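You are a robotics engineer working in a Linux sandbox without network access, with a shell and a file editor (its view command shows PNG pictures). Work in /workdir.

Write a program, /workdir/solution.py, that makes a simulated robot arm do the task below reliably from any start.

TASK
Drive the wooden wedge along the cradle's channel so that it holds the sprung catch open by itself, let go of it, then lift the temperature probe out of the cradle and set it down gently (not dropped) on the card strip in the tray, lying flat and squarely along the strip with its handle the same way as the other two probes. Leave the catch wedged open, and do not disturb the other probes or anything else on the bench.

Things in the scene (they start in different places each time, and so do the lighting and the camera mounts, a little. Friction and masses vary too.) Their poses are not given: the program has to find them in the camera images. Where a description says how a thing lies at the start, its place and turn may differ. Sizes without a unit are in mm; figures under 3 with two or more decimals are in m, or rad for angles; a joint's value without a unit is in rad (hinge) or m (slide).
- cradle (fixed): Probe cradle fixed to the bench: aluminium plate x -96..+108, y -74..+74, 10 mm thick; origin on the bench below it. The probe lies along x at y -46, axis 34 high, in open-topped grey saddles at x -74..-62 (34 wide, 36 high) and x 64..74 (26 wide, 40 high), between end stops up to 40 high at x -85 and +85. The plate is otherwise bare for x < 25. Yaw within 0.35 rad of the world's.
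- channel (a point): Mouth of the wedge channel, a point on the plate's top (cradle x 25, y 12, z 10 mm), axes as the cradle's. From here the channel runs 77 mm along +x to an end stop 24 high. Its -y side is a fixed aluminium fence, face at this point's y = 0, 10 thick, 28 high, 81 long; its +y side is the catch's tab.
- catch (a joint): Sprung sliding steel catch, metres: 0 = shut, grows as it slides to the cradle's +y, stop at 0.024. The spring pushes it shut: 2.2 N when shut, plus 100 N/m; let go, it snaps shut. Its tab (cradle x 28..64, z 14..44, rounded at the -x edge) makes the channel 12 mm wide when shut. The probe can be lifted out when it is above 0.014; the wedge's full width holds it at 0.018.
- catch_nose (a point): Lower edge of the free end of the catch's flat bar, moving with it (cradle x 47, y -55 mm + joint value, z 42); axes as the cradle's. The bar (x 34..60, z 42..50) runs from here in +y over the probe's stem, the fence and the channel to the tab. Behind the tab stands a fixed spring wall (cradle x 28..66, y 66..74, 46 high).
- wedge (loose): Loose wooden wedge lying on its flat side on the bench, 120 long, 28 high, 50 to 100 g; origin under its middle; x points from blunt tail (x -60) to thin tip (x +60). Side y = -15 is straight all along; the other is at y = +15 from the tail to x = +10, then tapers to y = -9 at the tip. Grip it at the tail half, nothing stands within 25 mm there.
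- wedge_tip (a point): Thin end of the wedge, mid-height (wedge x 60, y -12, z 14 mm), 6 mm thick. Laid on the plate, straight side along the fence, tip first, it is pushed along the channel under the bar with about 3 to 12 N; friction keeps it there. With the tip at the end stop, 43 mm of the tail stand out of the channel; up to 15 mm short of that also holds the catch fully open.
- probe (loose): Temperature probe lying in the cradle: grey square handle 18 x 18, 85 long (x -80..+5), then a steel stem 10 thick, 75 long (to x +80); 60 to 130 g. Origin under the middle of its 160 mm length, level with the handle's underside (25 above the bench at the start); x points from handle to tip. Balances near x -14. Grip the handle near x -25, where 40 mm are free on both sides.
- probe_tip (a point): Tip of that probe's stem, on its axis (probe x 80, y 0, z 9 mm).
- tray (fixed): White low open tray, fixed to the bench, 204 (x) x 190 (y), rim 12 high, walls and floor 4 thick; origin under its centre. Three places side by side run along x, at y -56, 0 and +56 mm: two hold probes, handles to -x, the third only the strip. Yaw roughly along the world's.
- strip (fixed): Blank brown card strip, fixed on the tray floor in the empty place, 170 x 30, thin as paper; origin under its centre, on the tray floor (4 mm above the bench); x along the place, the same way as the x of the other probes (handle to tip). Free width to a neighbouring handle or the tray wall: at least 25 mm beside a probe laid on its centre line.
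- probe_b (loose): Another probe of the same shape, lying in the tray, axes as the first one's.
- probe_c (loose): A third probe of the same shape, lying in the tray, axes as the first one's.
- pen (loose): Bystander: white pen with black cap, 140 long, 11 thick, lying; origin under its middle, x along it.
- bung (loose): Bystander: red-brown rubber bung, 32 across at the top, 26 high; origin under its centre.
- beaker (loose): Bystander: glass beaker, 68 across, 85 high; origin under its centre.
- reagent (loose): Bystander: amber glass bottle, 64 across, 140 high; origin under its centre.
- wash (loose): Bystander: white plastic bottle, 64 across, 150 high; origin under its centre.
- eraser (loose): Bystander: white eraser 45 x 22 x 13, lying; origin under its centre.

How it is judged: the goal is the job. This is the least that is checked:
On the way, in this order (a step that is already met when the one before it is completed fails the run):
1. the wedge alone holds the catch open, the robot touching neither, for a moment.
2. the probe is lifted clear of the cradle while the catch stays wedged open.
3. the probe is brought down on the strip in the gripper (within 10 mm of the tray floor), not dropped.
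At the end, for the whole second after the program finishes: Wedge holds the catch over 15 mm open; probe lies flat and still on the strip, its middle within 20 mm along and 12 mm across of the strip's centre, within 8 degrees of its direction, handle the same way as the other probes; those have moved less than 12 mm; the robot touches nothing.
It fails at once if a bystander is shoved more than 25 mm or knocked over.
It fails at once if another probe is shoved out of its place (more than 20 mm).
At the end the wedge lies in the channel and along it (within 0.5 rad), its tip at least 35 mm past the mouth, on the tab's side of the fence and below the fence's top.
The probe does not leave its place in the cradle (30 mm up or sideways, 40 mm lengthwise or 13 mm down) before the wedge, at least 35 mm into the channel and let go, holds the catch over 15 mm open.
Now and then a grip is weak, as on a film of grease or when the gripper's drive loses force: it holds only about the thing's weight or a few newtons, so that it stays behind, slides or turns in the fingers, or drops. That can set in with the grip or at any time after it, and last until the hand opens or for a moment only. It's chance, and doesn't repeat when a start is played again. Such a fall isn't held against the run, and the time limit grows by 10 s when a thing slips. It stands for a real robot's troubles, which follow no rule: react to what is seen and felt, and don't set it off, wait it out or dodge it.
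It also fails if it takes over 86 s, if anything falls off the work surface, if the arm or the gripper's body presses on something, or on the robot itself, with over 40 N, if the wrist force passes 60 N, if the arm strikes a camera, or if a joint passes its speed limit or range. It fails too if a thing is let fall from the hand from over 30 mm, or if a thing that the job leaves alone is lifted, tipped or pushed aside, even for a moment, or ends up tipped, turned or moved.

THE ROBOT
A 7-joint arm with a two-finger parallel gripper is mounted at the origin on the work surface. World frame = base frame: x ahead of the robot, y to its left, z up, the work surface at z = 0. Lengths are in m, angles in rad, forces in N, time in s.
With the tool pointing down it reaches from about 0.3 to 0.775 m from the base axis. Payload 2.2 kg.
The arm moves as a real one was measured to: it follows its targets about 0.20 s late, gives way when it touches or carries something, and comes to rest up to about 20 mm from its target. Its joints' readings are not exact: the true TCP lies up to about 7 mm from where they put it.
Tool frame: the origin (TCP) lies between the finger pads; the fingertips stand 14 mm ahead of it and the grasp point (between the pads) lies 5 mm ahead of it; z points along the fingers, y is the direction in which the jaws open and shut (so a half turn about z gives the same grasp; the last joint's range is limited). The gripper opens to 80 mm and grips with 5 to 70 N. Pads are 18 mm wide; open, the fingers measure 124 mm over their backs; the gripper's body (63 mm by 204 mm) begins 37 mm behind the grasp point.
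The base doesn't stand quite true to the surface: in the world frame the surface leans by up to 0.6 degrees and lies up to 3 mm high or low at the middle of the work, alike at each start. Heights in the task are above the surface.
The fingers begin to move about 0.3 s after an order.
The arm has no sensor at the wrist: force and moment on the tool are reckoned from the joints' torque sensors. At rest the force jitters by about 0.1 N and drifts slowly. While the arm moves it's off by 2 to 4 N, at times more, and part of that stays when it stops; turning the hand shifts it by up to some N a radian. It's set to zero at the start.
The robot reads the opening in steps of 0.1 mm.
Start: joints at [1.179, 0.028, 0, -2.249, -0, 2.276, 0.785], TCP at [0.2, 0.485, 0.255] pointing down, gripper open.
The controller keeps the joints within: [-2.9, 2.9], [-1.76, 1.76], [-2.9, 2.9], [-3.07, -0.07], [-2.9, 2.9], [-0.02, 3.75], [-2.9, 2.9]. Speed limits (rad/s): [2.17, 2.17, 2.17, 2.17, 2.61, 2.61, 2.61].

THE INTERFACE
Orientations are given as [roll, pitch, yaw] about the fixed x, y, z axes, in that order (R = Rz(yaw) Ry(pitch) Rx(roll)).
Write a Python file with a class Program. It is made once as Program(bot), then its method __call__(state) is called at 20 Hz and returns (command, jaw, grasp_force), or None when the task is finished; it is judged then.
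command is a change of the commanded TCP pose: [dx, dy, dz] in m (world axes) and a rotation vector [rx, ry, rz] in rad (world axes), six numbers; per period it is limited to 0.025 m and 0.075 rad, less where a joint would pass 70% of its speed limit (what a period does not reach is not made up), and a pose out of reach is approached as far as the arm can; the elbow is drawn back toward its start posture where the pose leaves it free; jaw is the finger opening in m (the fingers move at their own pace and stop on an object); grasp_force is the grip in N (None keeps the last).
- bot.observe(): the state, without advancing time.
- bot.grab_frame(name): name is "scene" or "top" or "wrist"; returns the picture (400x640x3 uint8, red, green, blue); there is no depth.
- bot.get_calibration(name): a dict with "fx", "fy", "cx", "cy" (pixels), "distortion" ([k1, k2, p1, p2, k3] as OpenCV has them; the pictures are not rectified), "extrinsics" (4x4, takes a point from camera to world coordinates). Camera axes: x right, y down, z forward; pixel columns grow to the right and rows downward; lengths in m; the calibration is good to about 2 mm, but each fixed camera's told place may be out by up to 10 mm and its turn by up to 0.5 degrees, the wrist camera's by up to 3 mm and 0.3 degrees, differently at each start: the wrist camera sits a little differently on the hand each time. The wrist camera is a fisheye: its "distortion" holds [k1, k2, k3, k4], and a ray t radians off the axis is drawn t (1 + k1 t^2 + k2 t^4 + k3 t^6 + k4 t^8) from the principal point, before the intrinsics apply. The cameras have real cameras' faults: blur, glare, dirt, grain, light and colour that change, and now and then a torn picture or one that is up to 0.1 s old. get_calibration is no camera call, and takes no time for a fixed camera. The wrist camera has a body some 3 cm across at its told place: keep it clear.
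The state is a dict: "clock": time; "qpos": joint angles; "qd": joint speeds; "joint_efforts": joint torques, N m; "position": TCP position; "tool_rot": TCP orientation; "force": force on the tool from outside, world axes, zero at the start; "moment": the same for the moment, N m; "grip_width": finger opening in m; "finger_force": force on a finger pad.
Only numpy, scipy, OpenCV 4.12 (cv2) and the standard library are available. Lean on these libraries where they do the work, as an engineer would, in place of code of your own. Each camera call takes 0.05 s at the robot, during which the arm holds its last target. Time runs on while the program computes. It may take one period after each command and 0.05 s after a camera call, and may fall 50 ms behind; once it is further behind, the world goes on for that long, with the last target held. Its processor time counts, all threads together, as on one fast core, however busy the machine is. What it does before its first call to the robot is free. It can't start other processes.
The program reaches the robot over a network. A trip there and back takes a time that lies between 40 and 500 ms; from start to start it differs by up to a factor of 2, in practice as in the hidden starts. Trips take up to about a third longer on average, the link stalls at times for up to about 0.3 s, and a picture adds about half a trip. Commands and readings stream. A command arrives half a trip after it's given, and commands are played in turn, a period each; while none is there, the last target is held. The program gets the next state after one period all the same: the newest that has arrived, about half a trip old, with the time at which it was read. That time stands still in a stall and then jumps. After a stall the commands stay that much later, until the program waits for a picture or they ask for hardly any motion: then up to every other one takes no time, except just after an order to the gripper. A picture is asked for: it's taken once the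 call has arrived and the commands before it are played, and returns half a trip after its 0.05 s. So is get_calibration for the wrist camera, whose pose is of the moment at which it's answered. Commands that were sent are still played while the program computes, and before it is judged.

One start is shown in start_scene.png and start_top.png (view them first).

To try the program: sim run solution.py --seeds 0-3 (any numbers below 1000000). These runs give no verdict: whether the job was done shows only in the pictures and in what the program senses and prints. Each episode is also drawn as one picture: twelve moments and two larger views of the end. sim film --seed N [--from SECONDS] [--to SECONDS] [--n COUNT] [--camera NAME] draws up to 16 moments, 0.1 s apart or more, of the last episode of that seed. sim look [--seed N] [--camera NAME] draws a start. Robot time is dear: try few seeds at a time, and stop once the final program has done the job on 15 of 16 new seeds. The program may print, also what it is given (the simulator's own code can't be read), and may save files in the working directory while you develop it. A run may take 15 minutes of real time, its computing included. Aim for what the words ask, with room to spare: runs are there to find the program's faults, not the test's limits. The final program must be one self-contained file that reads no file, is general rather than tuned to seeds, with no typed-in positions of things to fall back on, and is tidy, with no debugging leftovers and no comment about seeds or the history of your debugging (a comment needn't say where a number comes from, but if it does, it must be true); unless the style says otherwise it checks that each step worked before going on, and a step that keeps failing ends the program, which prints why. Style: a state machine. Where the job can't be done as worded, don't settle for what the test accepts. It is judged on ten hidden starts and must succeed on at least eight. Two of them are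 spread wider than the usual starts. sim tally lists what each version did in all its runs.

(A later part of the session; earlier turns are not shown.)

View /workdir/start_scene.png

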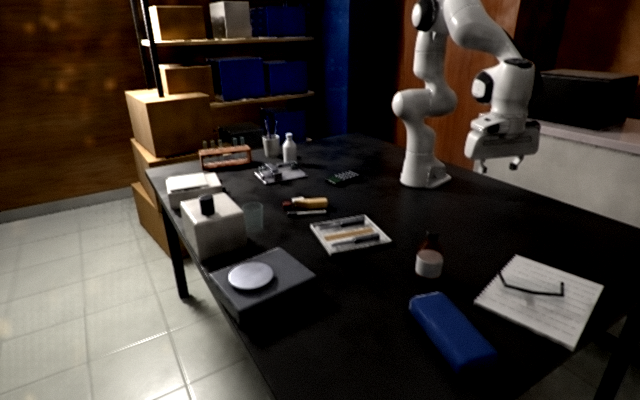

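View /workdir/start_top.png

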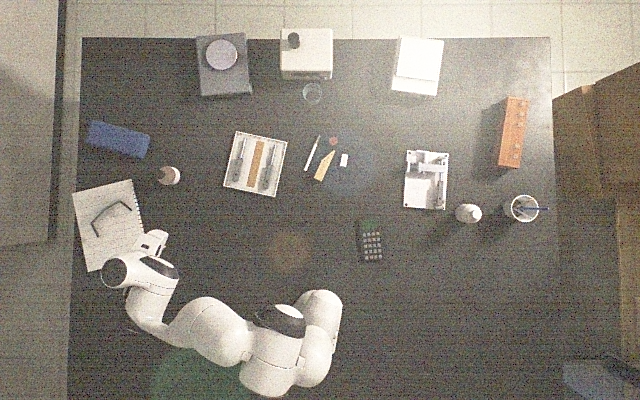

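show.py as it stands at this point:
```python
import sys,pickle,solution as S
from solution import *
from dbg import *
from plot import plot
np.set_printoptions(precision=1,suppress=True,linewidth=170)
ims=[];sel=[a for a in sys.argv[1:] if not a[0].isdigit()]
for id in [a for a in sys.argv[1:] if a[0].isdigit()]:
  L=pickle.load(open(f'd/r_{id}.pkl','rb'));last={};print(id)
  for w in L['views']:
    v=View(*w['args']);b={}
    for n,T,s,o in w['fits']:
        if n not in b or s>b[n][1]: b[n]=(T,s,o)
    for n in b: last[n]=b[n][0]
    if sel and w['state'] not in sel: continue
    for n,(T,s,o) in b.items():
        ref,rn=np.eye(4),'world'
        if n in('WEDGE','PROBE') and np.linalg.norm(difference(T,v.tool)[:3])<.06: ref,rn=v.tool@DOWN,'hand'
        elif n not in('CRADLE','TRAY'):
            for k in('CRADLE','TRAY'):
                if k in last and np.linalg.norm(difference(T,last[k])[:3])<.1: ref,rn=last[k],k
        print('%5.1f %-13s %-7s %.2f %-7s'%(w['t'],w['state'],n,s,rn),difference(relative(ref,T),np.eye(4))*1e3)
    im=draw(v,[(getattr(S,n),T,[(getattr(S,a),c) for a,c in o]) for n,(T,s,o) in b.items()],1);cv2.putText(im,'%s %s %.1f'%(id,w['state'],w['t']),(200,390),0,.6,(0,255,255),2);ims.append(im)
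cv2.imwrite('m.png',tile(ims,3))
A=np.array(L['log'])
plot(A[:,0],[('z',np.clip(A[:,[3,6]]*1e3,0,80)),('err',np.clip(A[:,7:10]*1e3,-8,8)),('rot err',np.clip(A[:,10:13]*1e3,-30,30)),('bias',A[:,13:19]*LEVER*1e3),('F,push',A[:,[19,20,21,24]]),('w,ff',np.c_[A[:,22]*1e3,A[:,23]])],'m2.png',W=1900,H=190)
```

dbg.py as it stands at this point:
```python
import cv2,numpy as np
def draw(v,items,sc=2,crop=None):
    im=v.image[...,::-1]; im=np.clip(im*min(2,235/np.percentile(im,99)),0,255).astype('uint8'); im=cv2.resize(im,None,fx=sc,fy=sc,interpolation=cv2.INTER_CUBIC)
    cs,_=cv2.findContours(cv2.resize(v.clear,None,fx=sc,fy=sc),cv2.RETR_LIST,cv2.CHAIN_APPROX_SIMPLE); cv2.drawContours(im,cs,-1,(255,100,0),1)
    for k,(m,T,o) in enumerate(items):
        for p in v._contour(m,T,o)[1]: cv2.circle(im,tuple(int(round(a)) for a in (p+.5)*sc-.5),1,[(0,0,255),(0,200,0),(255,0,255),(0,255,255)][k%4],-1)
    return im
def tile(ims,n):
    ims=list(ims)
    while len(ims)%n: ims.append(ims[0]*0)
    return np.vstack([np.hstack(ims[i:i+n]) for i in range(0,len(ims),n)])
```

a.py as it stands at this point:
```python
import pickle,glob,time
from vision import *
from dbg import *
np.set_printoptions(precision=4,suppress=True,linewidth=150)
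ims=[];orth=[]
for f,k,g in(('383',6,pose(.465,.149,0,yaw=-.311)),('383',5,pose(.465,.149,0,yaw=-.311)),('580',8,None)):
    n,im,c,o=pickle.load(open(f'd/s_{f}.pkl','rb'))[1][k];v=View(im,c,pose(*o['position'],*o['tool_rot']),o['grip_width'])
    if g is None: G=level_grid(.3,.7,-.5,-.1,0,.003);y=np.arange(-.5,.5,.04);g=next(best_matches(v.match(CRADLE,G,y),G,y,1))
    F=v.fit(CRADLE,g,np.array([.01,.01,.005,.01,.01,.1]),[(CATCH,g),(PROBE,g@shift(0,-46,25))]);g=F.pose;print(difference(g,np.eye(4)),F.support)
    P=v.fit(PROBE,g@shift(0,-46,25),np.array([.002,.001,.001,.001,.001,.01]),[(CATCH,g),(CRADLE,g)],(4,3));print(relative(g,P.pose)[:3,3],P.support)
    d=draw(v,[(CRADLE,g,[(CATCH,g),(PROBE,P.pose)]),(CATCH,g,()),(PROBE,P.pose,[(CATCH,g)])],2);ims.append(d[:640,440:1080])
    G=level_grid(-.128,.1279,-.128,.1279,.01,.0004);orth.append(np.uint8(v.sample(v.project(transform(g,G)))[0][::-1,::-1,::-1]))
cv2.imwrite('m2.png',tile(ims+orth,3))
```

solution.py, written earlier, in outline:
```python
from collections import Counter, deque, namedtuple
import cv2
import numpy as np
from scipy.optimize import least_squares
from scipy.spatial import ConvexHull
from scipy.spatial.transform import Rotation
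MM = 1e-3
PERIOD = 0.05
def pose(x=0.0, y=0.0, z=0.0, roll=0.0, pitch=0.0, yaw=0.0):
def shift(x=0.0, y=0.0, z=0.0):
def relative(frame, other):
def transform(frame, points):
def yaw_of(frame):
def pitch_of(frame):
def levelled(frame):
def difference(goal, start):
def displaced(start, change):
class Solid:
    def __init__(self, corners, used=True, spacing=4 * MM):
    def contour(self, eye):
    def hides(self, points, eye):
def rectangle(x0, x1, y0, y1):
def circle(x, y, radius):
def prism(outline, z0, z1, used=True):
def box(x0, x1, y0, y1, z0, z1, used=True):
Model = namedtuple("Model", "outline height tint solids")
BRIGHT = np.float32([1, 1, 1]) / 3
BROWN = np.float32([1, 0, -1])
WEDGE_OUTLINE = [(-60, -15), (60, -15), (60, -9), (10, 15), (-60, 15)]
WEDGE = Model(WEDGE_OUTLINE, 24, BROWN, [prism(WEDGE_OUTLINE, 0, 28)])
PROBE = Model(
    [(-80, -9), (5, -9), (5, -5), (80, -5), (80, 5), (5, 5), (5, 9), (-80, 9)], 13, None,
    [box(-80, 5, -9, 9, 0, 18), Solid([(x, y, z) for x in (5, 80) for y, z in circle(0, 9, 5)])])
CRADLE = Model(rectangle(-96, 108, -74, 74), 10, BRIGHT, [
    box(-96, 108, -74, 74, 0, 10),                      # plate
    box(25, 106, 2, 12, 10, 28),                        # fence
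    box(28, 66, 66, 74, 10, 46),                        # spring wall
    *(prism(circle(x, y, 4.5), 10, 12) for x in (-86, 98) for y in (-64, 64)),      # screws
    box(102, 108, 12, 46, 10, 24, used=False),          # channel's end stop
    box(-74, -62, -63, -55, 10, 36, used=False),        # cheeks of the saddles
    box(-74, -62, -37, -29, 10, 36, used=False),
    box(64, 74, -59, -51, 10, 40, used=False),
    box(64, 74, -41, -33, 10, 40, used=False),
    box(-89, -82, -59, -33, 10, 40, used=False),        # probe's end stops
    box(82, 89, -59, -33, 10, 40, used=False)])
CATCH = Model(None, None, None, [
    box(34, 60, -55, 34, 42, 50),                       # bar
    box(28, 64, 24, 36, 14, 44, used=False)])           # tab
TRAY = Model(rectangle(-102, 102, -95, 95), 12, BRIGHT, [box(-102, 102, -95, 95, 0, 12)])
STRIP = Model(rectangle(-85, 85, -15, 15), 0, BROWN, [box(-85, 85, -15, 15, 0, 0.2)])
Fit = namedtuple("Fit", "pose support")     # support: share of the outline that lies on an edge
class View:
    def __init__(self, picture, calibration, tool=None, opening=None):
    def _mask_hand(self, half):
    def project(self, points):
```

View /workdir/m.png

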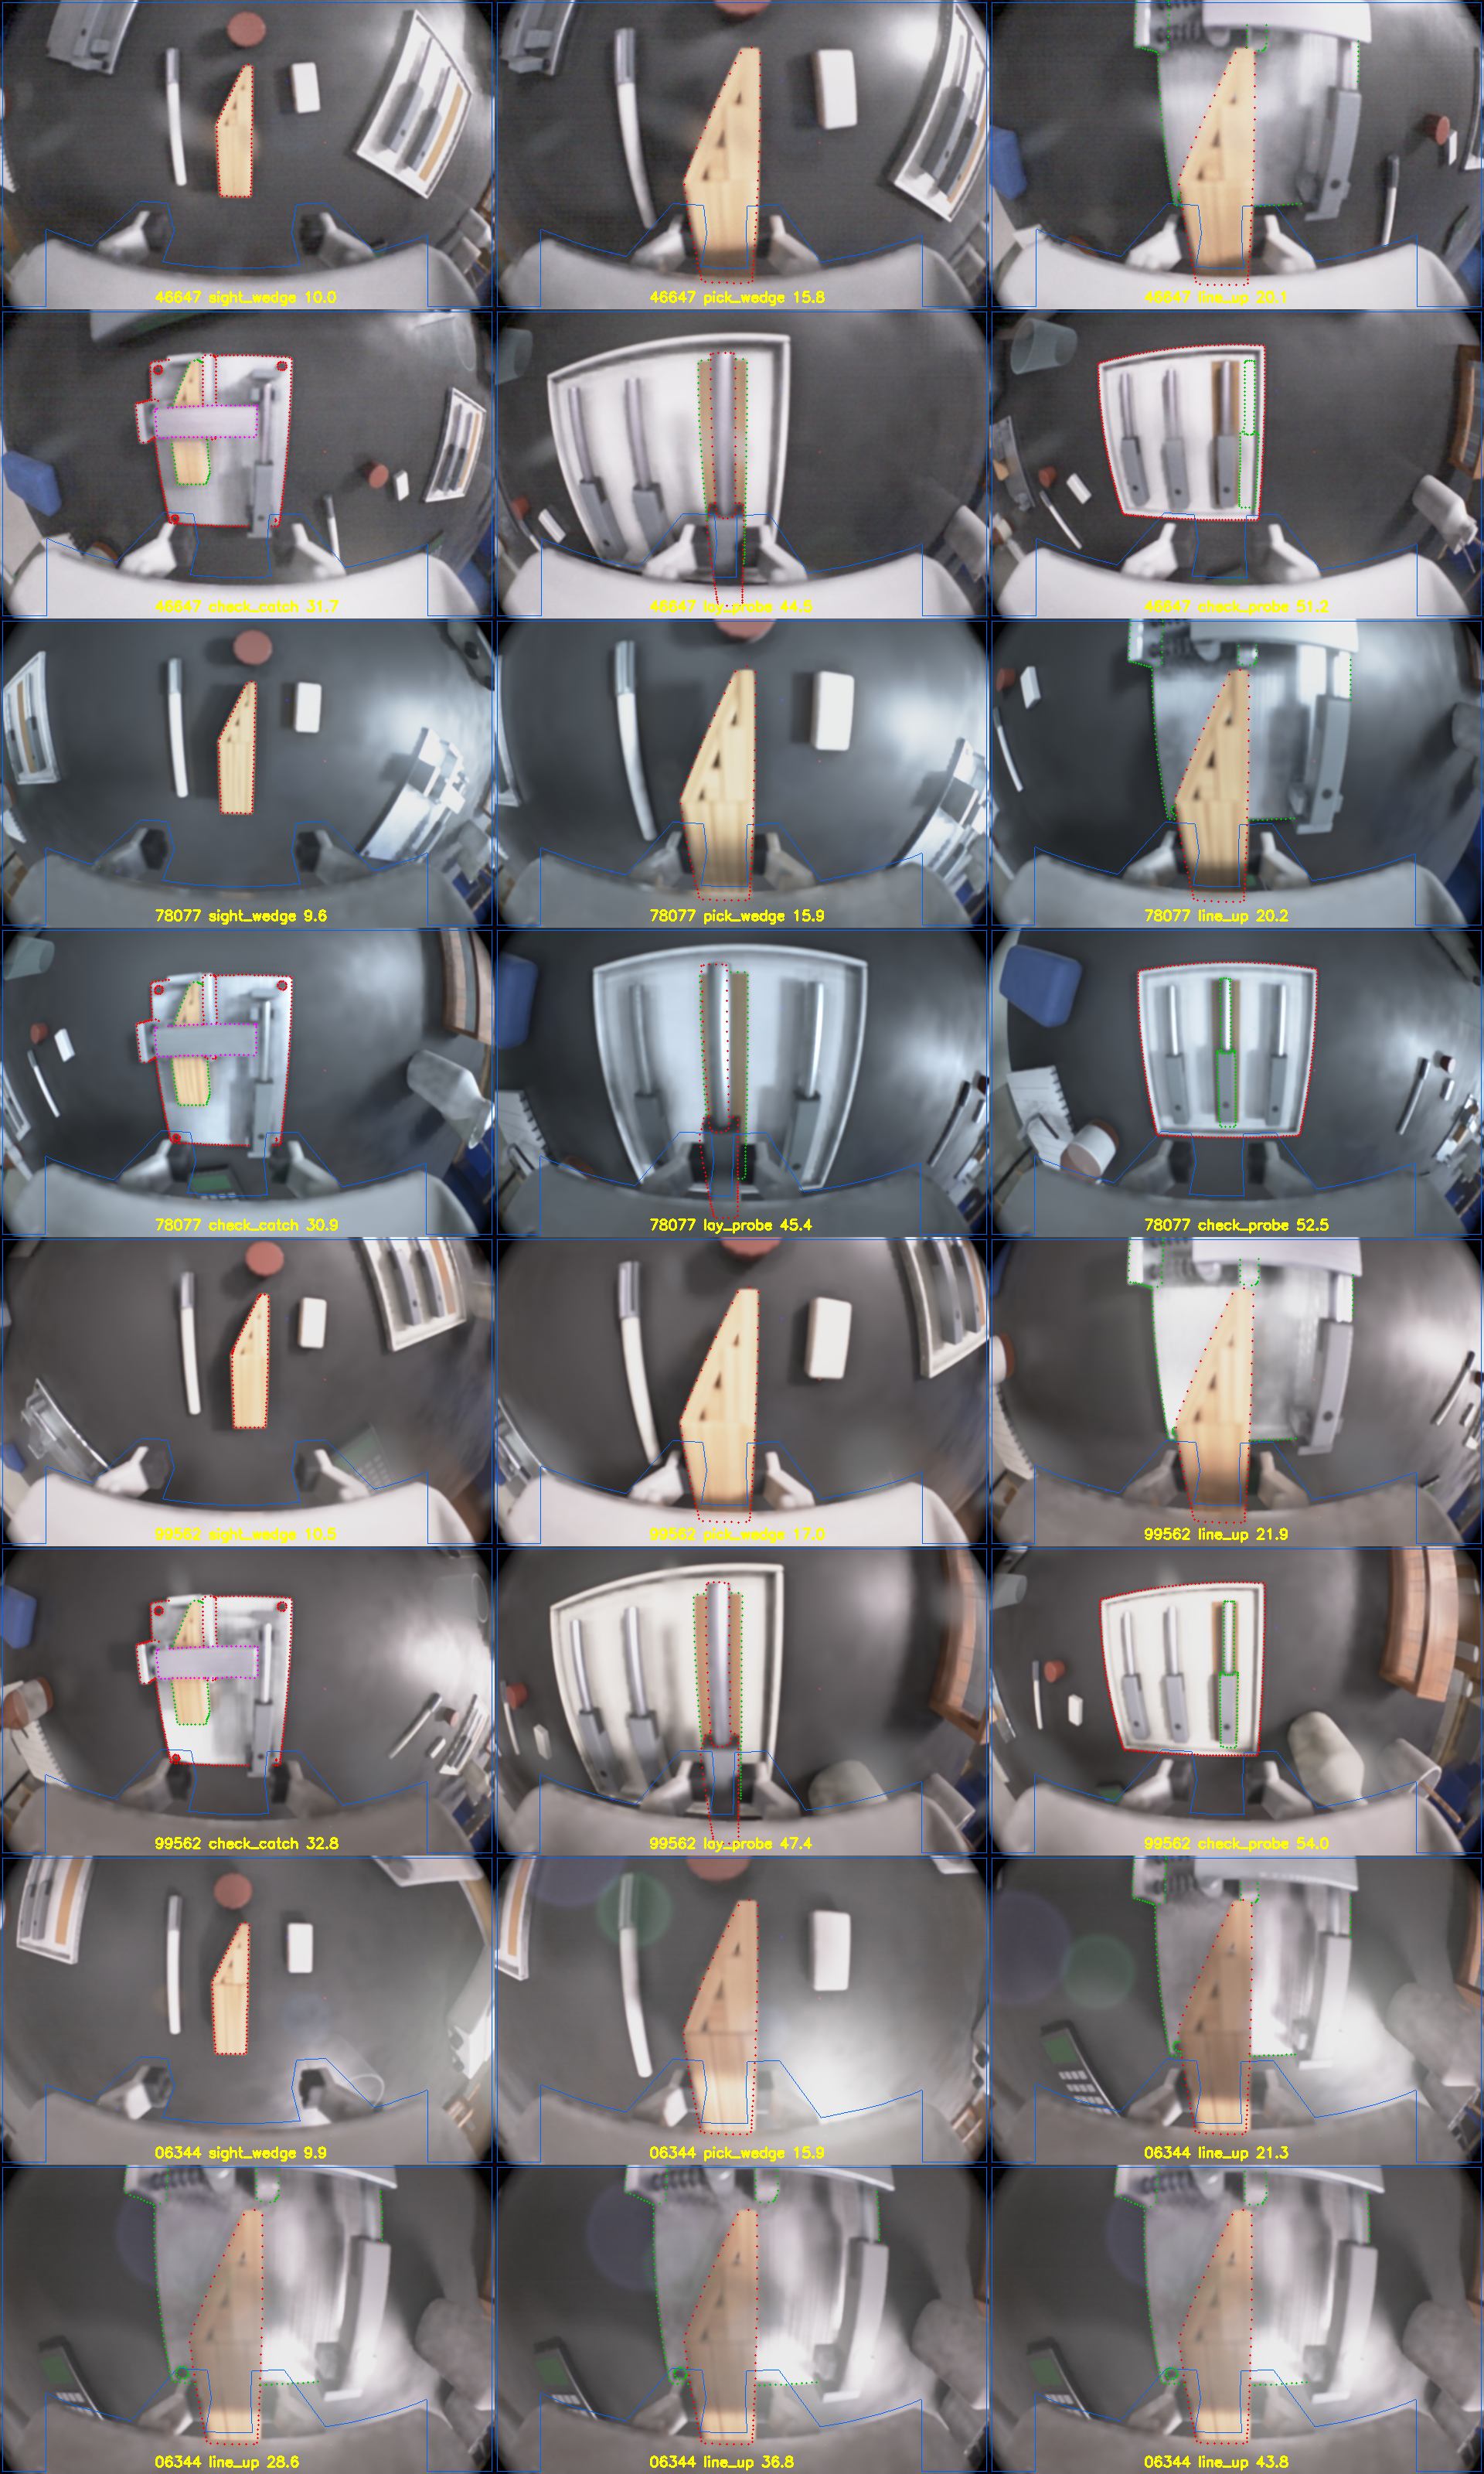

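```bash
cd /workdir; python3 show.py 06344 line_up >/dev/null; cat > tr.py <<'E'
import sys,pickle
from solution import *
np.set_printoptions(precision=1,suppress=True,linewidth=170)
L=pickle.load(open(f'd/r_{sys.argv[1]}.pkl','rb'));a,b=map(float,sys.argv[2:4])
C=[f[1] for w in L['views'] if w['t']<a+1 for f in w['fits'] if f[0]=='CRADLE'][-1]
for r in L['log'][::3]:
    if a<r[0]<b: print('%.2f'%r[0],transform(np.linalg.inv(C),r[1:4])*1e3,transform(np.linalg.inv(C),r[4:7])*1e3,r[10:13]*1e3,r[19:22]@C[:3,:3],r[22:25]*[1e3,1,1])
E
python3 tr.py 06344 21.5 26.5; python3 - <<'E'
import pickle
from solution import *
from dbg import *
L=pickle.load(open('d/r_06344.pkl','rb'));ims=[]
for w in (L['views'][3],L['views'][4],L['views'][6]):
    v=View(*w['args']);ims.append(draw(v,[(WEDGE,w['fits'][0][1],())],3)[:,560:1200])
cv2.imwrite('m.png',tile(ims,3))
E
sim film --seed 9 --from 23 --to 26 --n 6 --camera wrist
```

View /workdir/m.png

```text
21.59 [-77.1  25.7  76. ] [-77.5  28.4  62.7] [1.3 9.6 1.1] [-1.9 -0.1 -3.6] [29.6 64.4  0. ]
21.75 [-76.9  27.1  75. ] [-76.6  29.3  51.6] [-2.2 11.2  1. ] [-3.  -0.9 -3.2] [29.6 64.4  0. ]
21.90 [-77.6  28.2  70.9] [-76.   30.   42.5] [-2.9 12.6  3.7] [-2.4 -1.6 -3. ] [29.6 64.4  0. ]
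22.03 [-78.1  29.2  63.6] [-75.7  30.3  39.1] [-0.7  9.7  2.8] [-2.1 -1.8 -1.5] [29.6 64.4  0. ]
22.19 [-78.2  30.9  52.1] [-75.7  30.3  39.1] [-0.1  3.6  0.7] [-2.1 -0.3 -2. ] [29.6 64.4  0. ]
22.35 [-78.7  32.   42.5] [-75.7  30.3  39.1] [-0.6 -4.6  0.5] [-2.2 -2.3 -3.2] [29.6 64.4  0. ]
22.49 [-78.3  31.5  39.6] [-75.7  30.3  39.1] [ -1.7 -10.2   0.4] [-0.4 -1.1 -2.5] [29.6 64.4  0. ]
22.64 [-77.1  30.2  40.1] [-75.7  30.3  39.1] [-0.1 -7.7  0.3] [-2.1 -3.  -1.7] [29.6 64.4  0. ]
22.79 [-75.8  30.3  40.5] [-75.7  30.3  38.5] [-1.3 -3.1  0.9] [-2.8 -2.3 -1.7] [29.6 64.4  0. ]
22.94 [-75.3  29.7  40.7] [-75.7  30.3  36.7] [-1.   1.2  2.2] [-4.  -1.6 -2.5] [29.6 64.4  0. ]
23.09 [-75.   29.3  40.8] [-75.7  30.3  34.9] [-0.5  4.3  3. ] [-3.8 -1.  -2.2] [29.6 64.4  0. ]
23.24 [-75.2  29.7  39.8] [-75.7  30.3  33.1] [-1.5  3.7  2.4] [-3.2 -0.1 -2. ] [29.6 64.4  0. ]
23.39 [-75.6  30.   38. ] [-75.7  30.3  31.3] [-1.5  3.   2.2] [-2.6  0.4 -3.2] [29.6 64.4  0. ]
23.55 [-76.   30.4  36. ] [-75.7  30.4  29.5] [-1.4  2.   1.6] [-1.1 -1.6 -2.8] [29.6 64.4  0. ]
23.68 [-76.2  30.7  34.3] [-75.8  30.4  27.7] [-0.9  1.1 -0.1] [-1.6 -2.4 -2.1] [29.6 64.4  0. ]
23.82 [-76.2  30.6  33.5] [-75.8  30.4  25.9] [ 0.8  1.1 -2.8] [-3.6 -1.6 -1.5] [29.6 64.4  0. ]
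23.98 [-76.1  30.5  33.5] [-75.7  30.3  33.5] [ 2.   1.4 -4.4] [-3.9 -2.2  0.4] [29.6 64.4  0. ]
24.15 [-75.9  30.3  33.4] [-75.7  30.3  33.5] [ 3.1  2.4 -2.3] [-4.1 -2.4  1.3] [29.6 64.4  0. ]
24.30 [-75.6  29.9  33.6] [-75.7  30.3  34.5] [3.2 3.6 0.7] [-3.2 -1.7 -2.2] [29.6 64.4  0. ]
24.45 [-74.9  29.6  34.1] [-72.8  30.2  34.5] [0.5 1.9 2.5] [-1.  -1.  -2.6] [29.6 64.4  0. ]
24.59 [-74.6  29.6  34.3] [-68.4  30.1  34.5] [ 1.2  0.9 -0.5] [-1.1 -2.2 -2.8] [29.6 64.4  0. ]
24.73 [-74.4  29.7  34.4] [-64.   29.9  34.5] [ 1.3 -1.4 -4.2] [-0.9 -1.5 -1.4] [29.6 64.4  0. ]
24.89 [-72.5  29.1  35.5] [-59.5  29.8  34.5] [ 0.6 -3.1 -4.1] [-2.8 -0.4 -2.7] [29.6 64.4  0. ]
25.04 [-68.5  29.   36.7] [-55.1  29.7  34.5] [-0.7 -1.5 -2.3] [-3.5 -1.  -4.3] [29.6 64.4  0. ]
25.20 [-62.8  30.   36.9] [-50.7  29.5  34.5] [-3.7  1.9  1.3] [-2.6 -1.5 -1.4] [29.6 64.4  0.1]
25.34 [-58.5  30.2  36.6] [-46.3  29.4  34.5] [-5.5  3.4  2.6] [-3.5 -0.2 -2.2] [29.6 64.4  0.1]
25.49 [-56.3  30.5  35.7] [-41.9  29.2  34.5] [-6.3 -1.3  0.6] [-5.4 -3.4 -3. ] [29.6 64.4  0. ]
25.65 [-56.1  30.2  34.7] [-37.4  29.1  34.5] [-8.  -6.1  1.2] [-7.5 -1.4 -1.6] [29.6 64.4  0.2]
25.80 [-55.9  29.9  34. ] [-33.   28.9  34.5] [ -9.2 -11.1   2.1] [-10.5  -2.   -0.5] [29.6 64.4  0.9]
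25.95 [-55.6  29.7  33.9] [-28.6  28.8  34.5] [-10.  -16.3   2.7] [-13.   -1.5  -1.3] [29.6 64.5  2.2]
26.07 [-55.4  29.5  33.8] [-55.4  28.7  34.5] [ -8.2 -18.2   3.5] [-14.8  -0.4   0.4] [29.6 64.5  1.7]
26.22 [-47.5  29.6  34.3] [-55.4  28.7  34.5] [ -5.  -10.    3.5] [-3.7 -2.1 -5.8] [29.6 64.4  0.2]
26.40 [-32.3  29.7  33.5] [-56.8  28.7  34.5] [0.3 0.  3.8] [-5.  -1.  -1.9] [29.6 64.4  0. ]
picture: /workdir/pics/part_1_9.png
```

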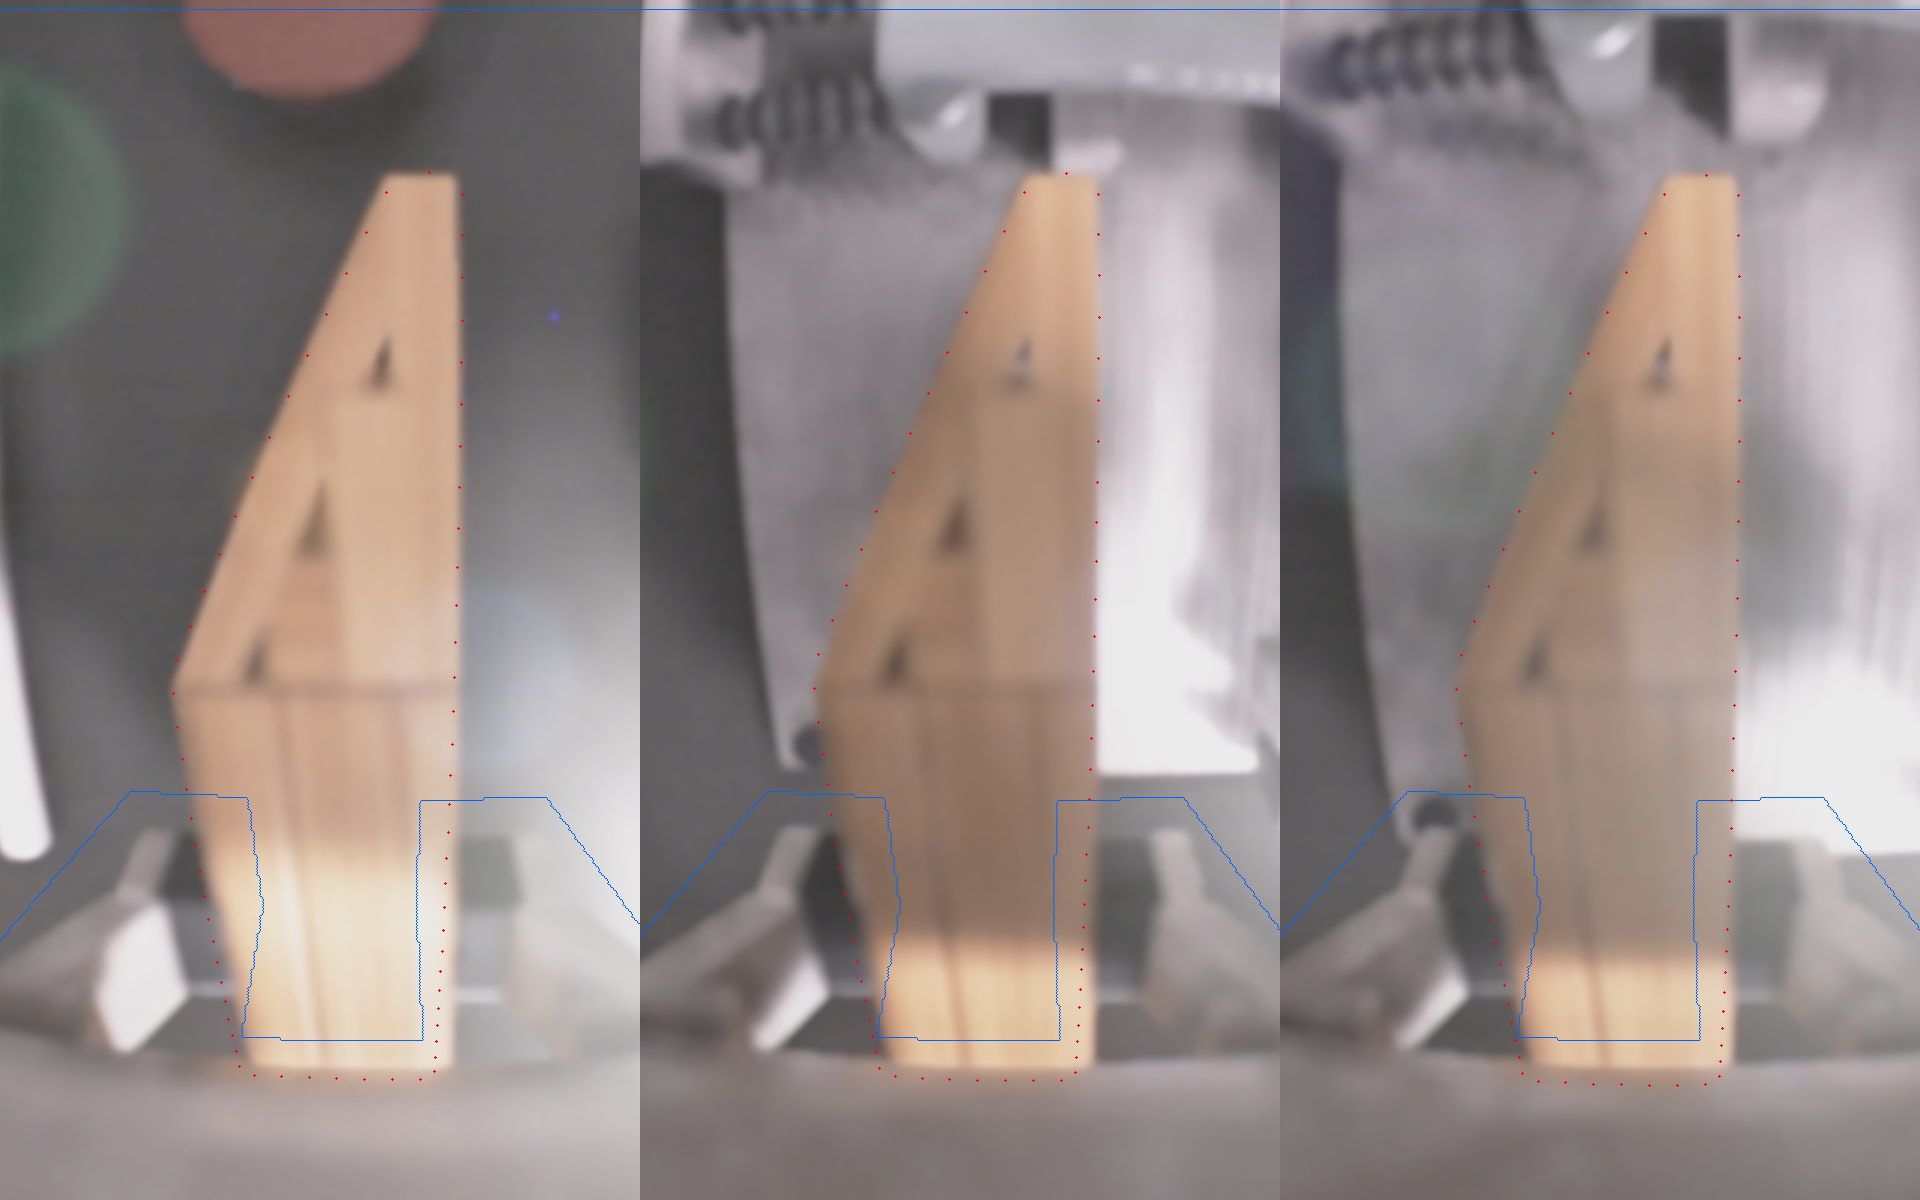

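```bash
cd /workdir; cat > a.py <<'E'
import pickle,glob
from solution import *
from dbg import *
np.set_printoptions(precision=1,suppress=True,linewidth=170)
ims=[]
for f in sorted(glob.glob('d/r_*.pkl')):
  L=pickle.load(open(f,'rb'))
  for st in('sight_wedge','pick_wedge','line_up','check_catch'):
    ws=[w for w in L['views'] if w['state']==st]
    if not ws: continue
    w=ws[0];v=View(*w['args']);_,g,_,o=max((x for x in w['fits'] if x[0]=='WEDGE'),key=lambda x:x[2])
    if st in('pick_wedge','line_up'):
        g=v.tool@np.linalg.inv(WEDGE_GRIP.tool)
        for p in(.08,.002):
            F=v.fit(WEDGE,g,np.array([.008,.003,.004,.003,p,.04]),reaches=(14,8,4,3));print(f,st,'%.2f'%F.support,difference(relative(v.tool@DOWN,F.pose),np.eye(4))*1e3)
        g=F.pose
    if st=='line_up':continue
    G=level_grid(-.07,.0699,-.025,.0249,.028,.00025);im=np.ascontiguousarray(np.uint8(v.sample(v.project(transform(g,G)))[0][::-1,::-1,::-1]))
    cv2.polylines(im,[np.int32([(99-y*4,279-x*4) for x,y in WEDGE_OUTLINE])],1,(0,0,255));ims.append(im)
cv2.imwrite('m.png',tile(ims,9))
E
python3 a.py
```

View /workdir/m.png

```text
d/r_03835.pkl pick_wedge 0.97 [ 32.8   0.2 -22.5  -0.   -6.3  12.2]
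d/r_03835.pkl pick_wedge 0.97 [ 32.8   0.2 -22.5  -0.   -0.   12. ]
d/r_03835.pkl line_up 0.96 [ 32.6  -0.5 -22.6  -0.   16.7  14.6]
d/r_03835.pkl line_up 0.96 [ 32.8  -0.5 -22.7  -0.    0.   15.3]
d/r_05806.pkl pick_wedge 0.98 [ 30.7   2.2 -21.9  -0.1   5.3   2.6]
d/r_05806.pkl pick_wedge 0.98 [ 30.8   2.2 -22.   -0.1   0.    2.7]
d/r_05806.pkl line_up 0.95 [ 30.4  -0.1 -22.7  -0.   14.2   5.5]
d/r_05806.pkl line_up 0.95 [ 30.6  -0.  -22.8  -0.    0.    5.4]
d/r_06344.pkl pick_wedge 0.99 [ 30.7  -0.1 -21.3  -0.   15.7  25.7]
d/r_06344.pkl pick_wedge 0.99 [ 31.   -0.1 -21.5  -0.    0.   26.2]
d/r_06344.pkl line_up 0.98 [ 31.1  -0.4 -21.8   0.   -5.1  23.2]
d/r_06344.pkl line_up 0.98 [ 31.   -0.4 -21.8   0.   -0.   23.1]
d/r_46647.pkl pick_wedge 1.00 [ 29.7  -0.5 -19.7   0.   10.4  18.3]
d/r_46647.pkl pick_wedge 1.00 [ 29.9  -0.5 -19.8   0.    0.   18.4]
d/r_46647.pkl line_up 0.96 [ 29.8  -0.4 -20.    0.    3.6  18.6]
d/r_46647.pkl line_up 0.96 [ 29.8  -0.4 -20.1   0.    0.   18.8]
d/r_78077.pkl pick_wedge 0.97 [ 28.9   1.2 -20.1  -0.   20.   16.8]
d/r_78077.pkl pick_wedge 0.97 [ 29.3   1.2 -20.3  -0.    0.   17. ]
d/r_78077.pkl line_up 0.99 [ 28.2  -0.1 -20.3   0.   20.4  18.2]
d/r_78077.pkl line_up 0.96 [ 28.6  -0.1 -20.6   0.    0.   18.9]
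d/r_99562.pkl pick_wedge 0.97 [ 29.    1.  -18.4  -0.    4.4  -0.3]
d/r_99562.pkl pick_wedge 0.97 [ 29.1   1.  -18.5  -0.    0.    0. ]
d/r_99562.pkl line_up 0.95 [ 28.6  -0.1 -18.9   0.  -14.8   5.1]
d/r_99562.pkl line_up 0.95 [ 28.3  -0.2 -18.7   0.   -0.    4.9]
```

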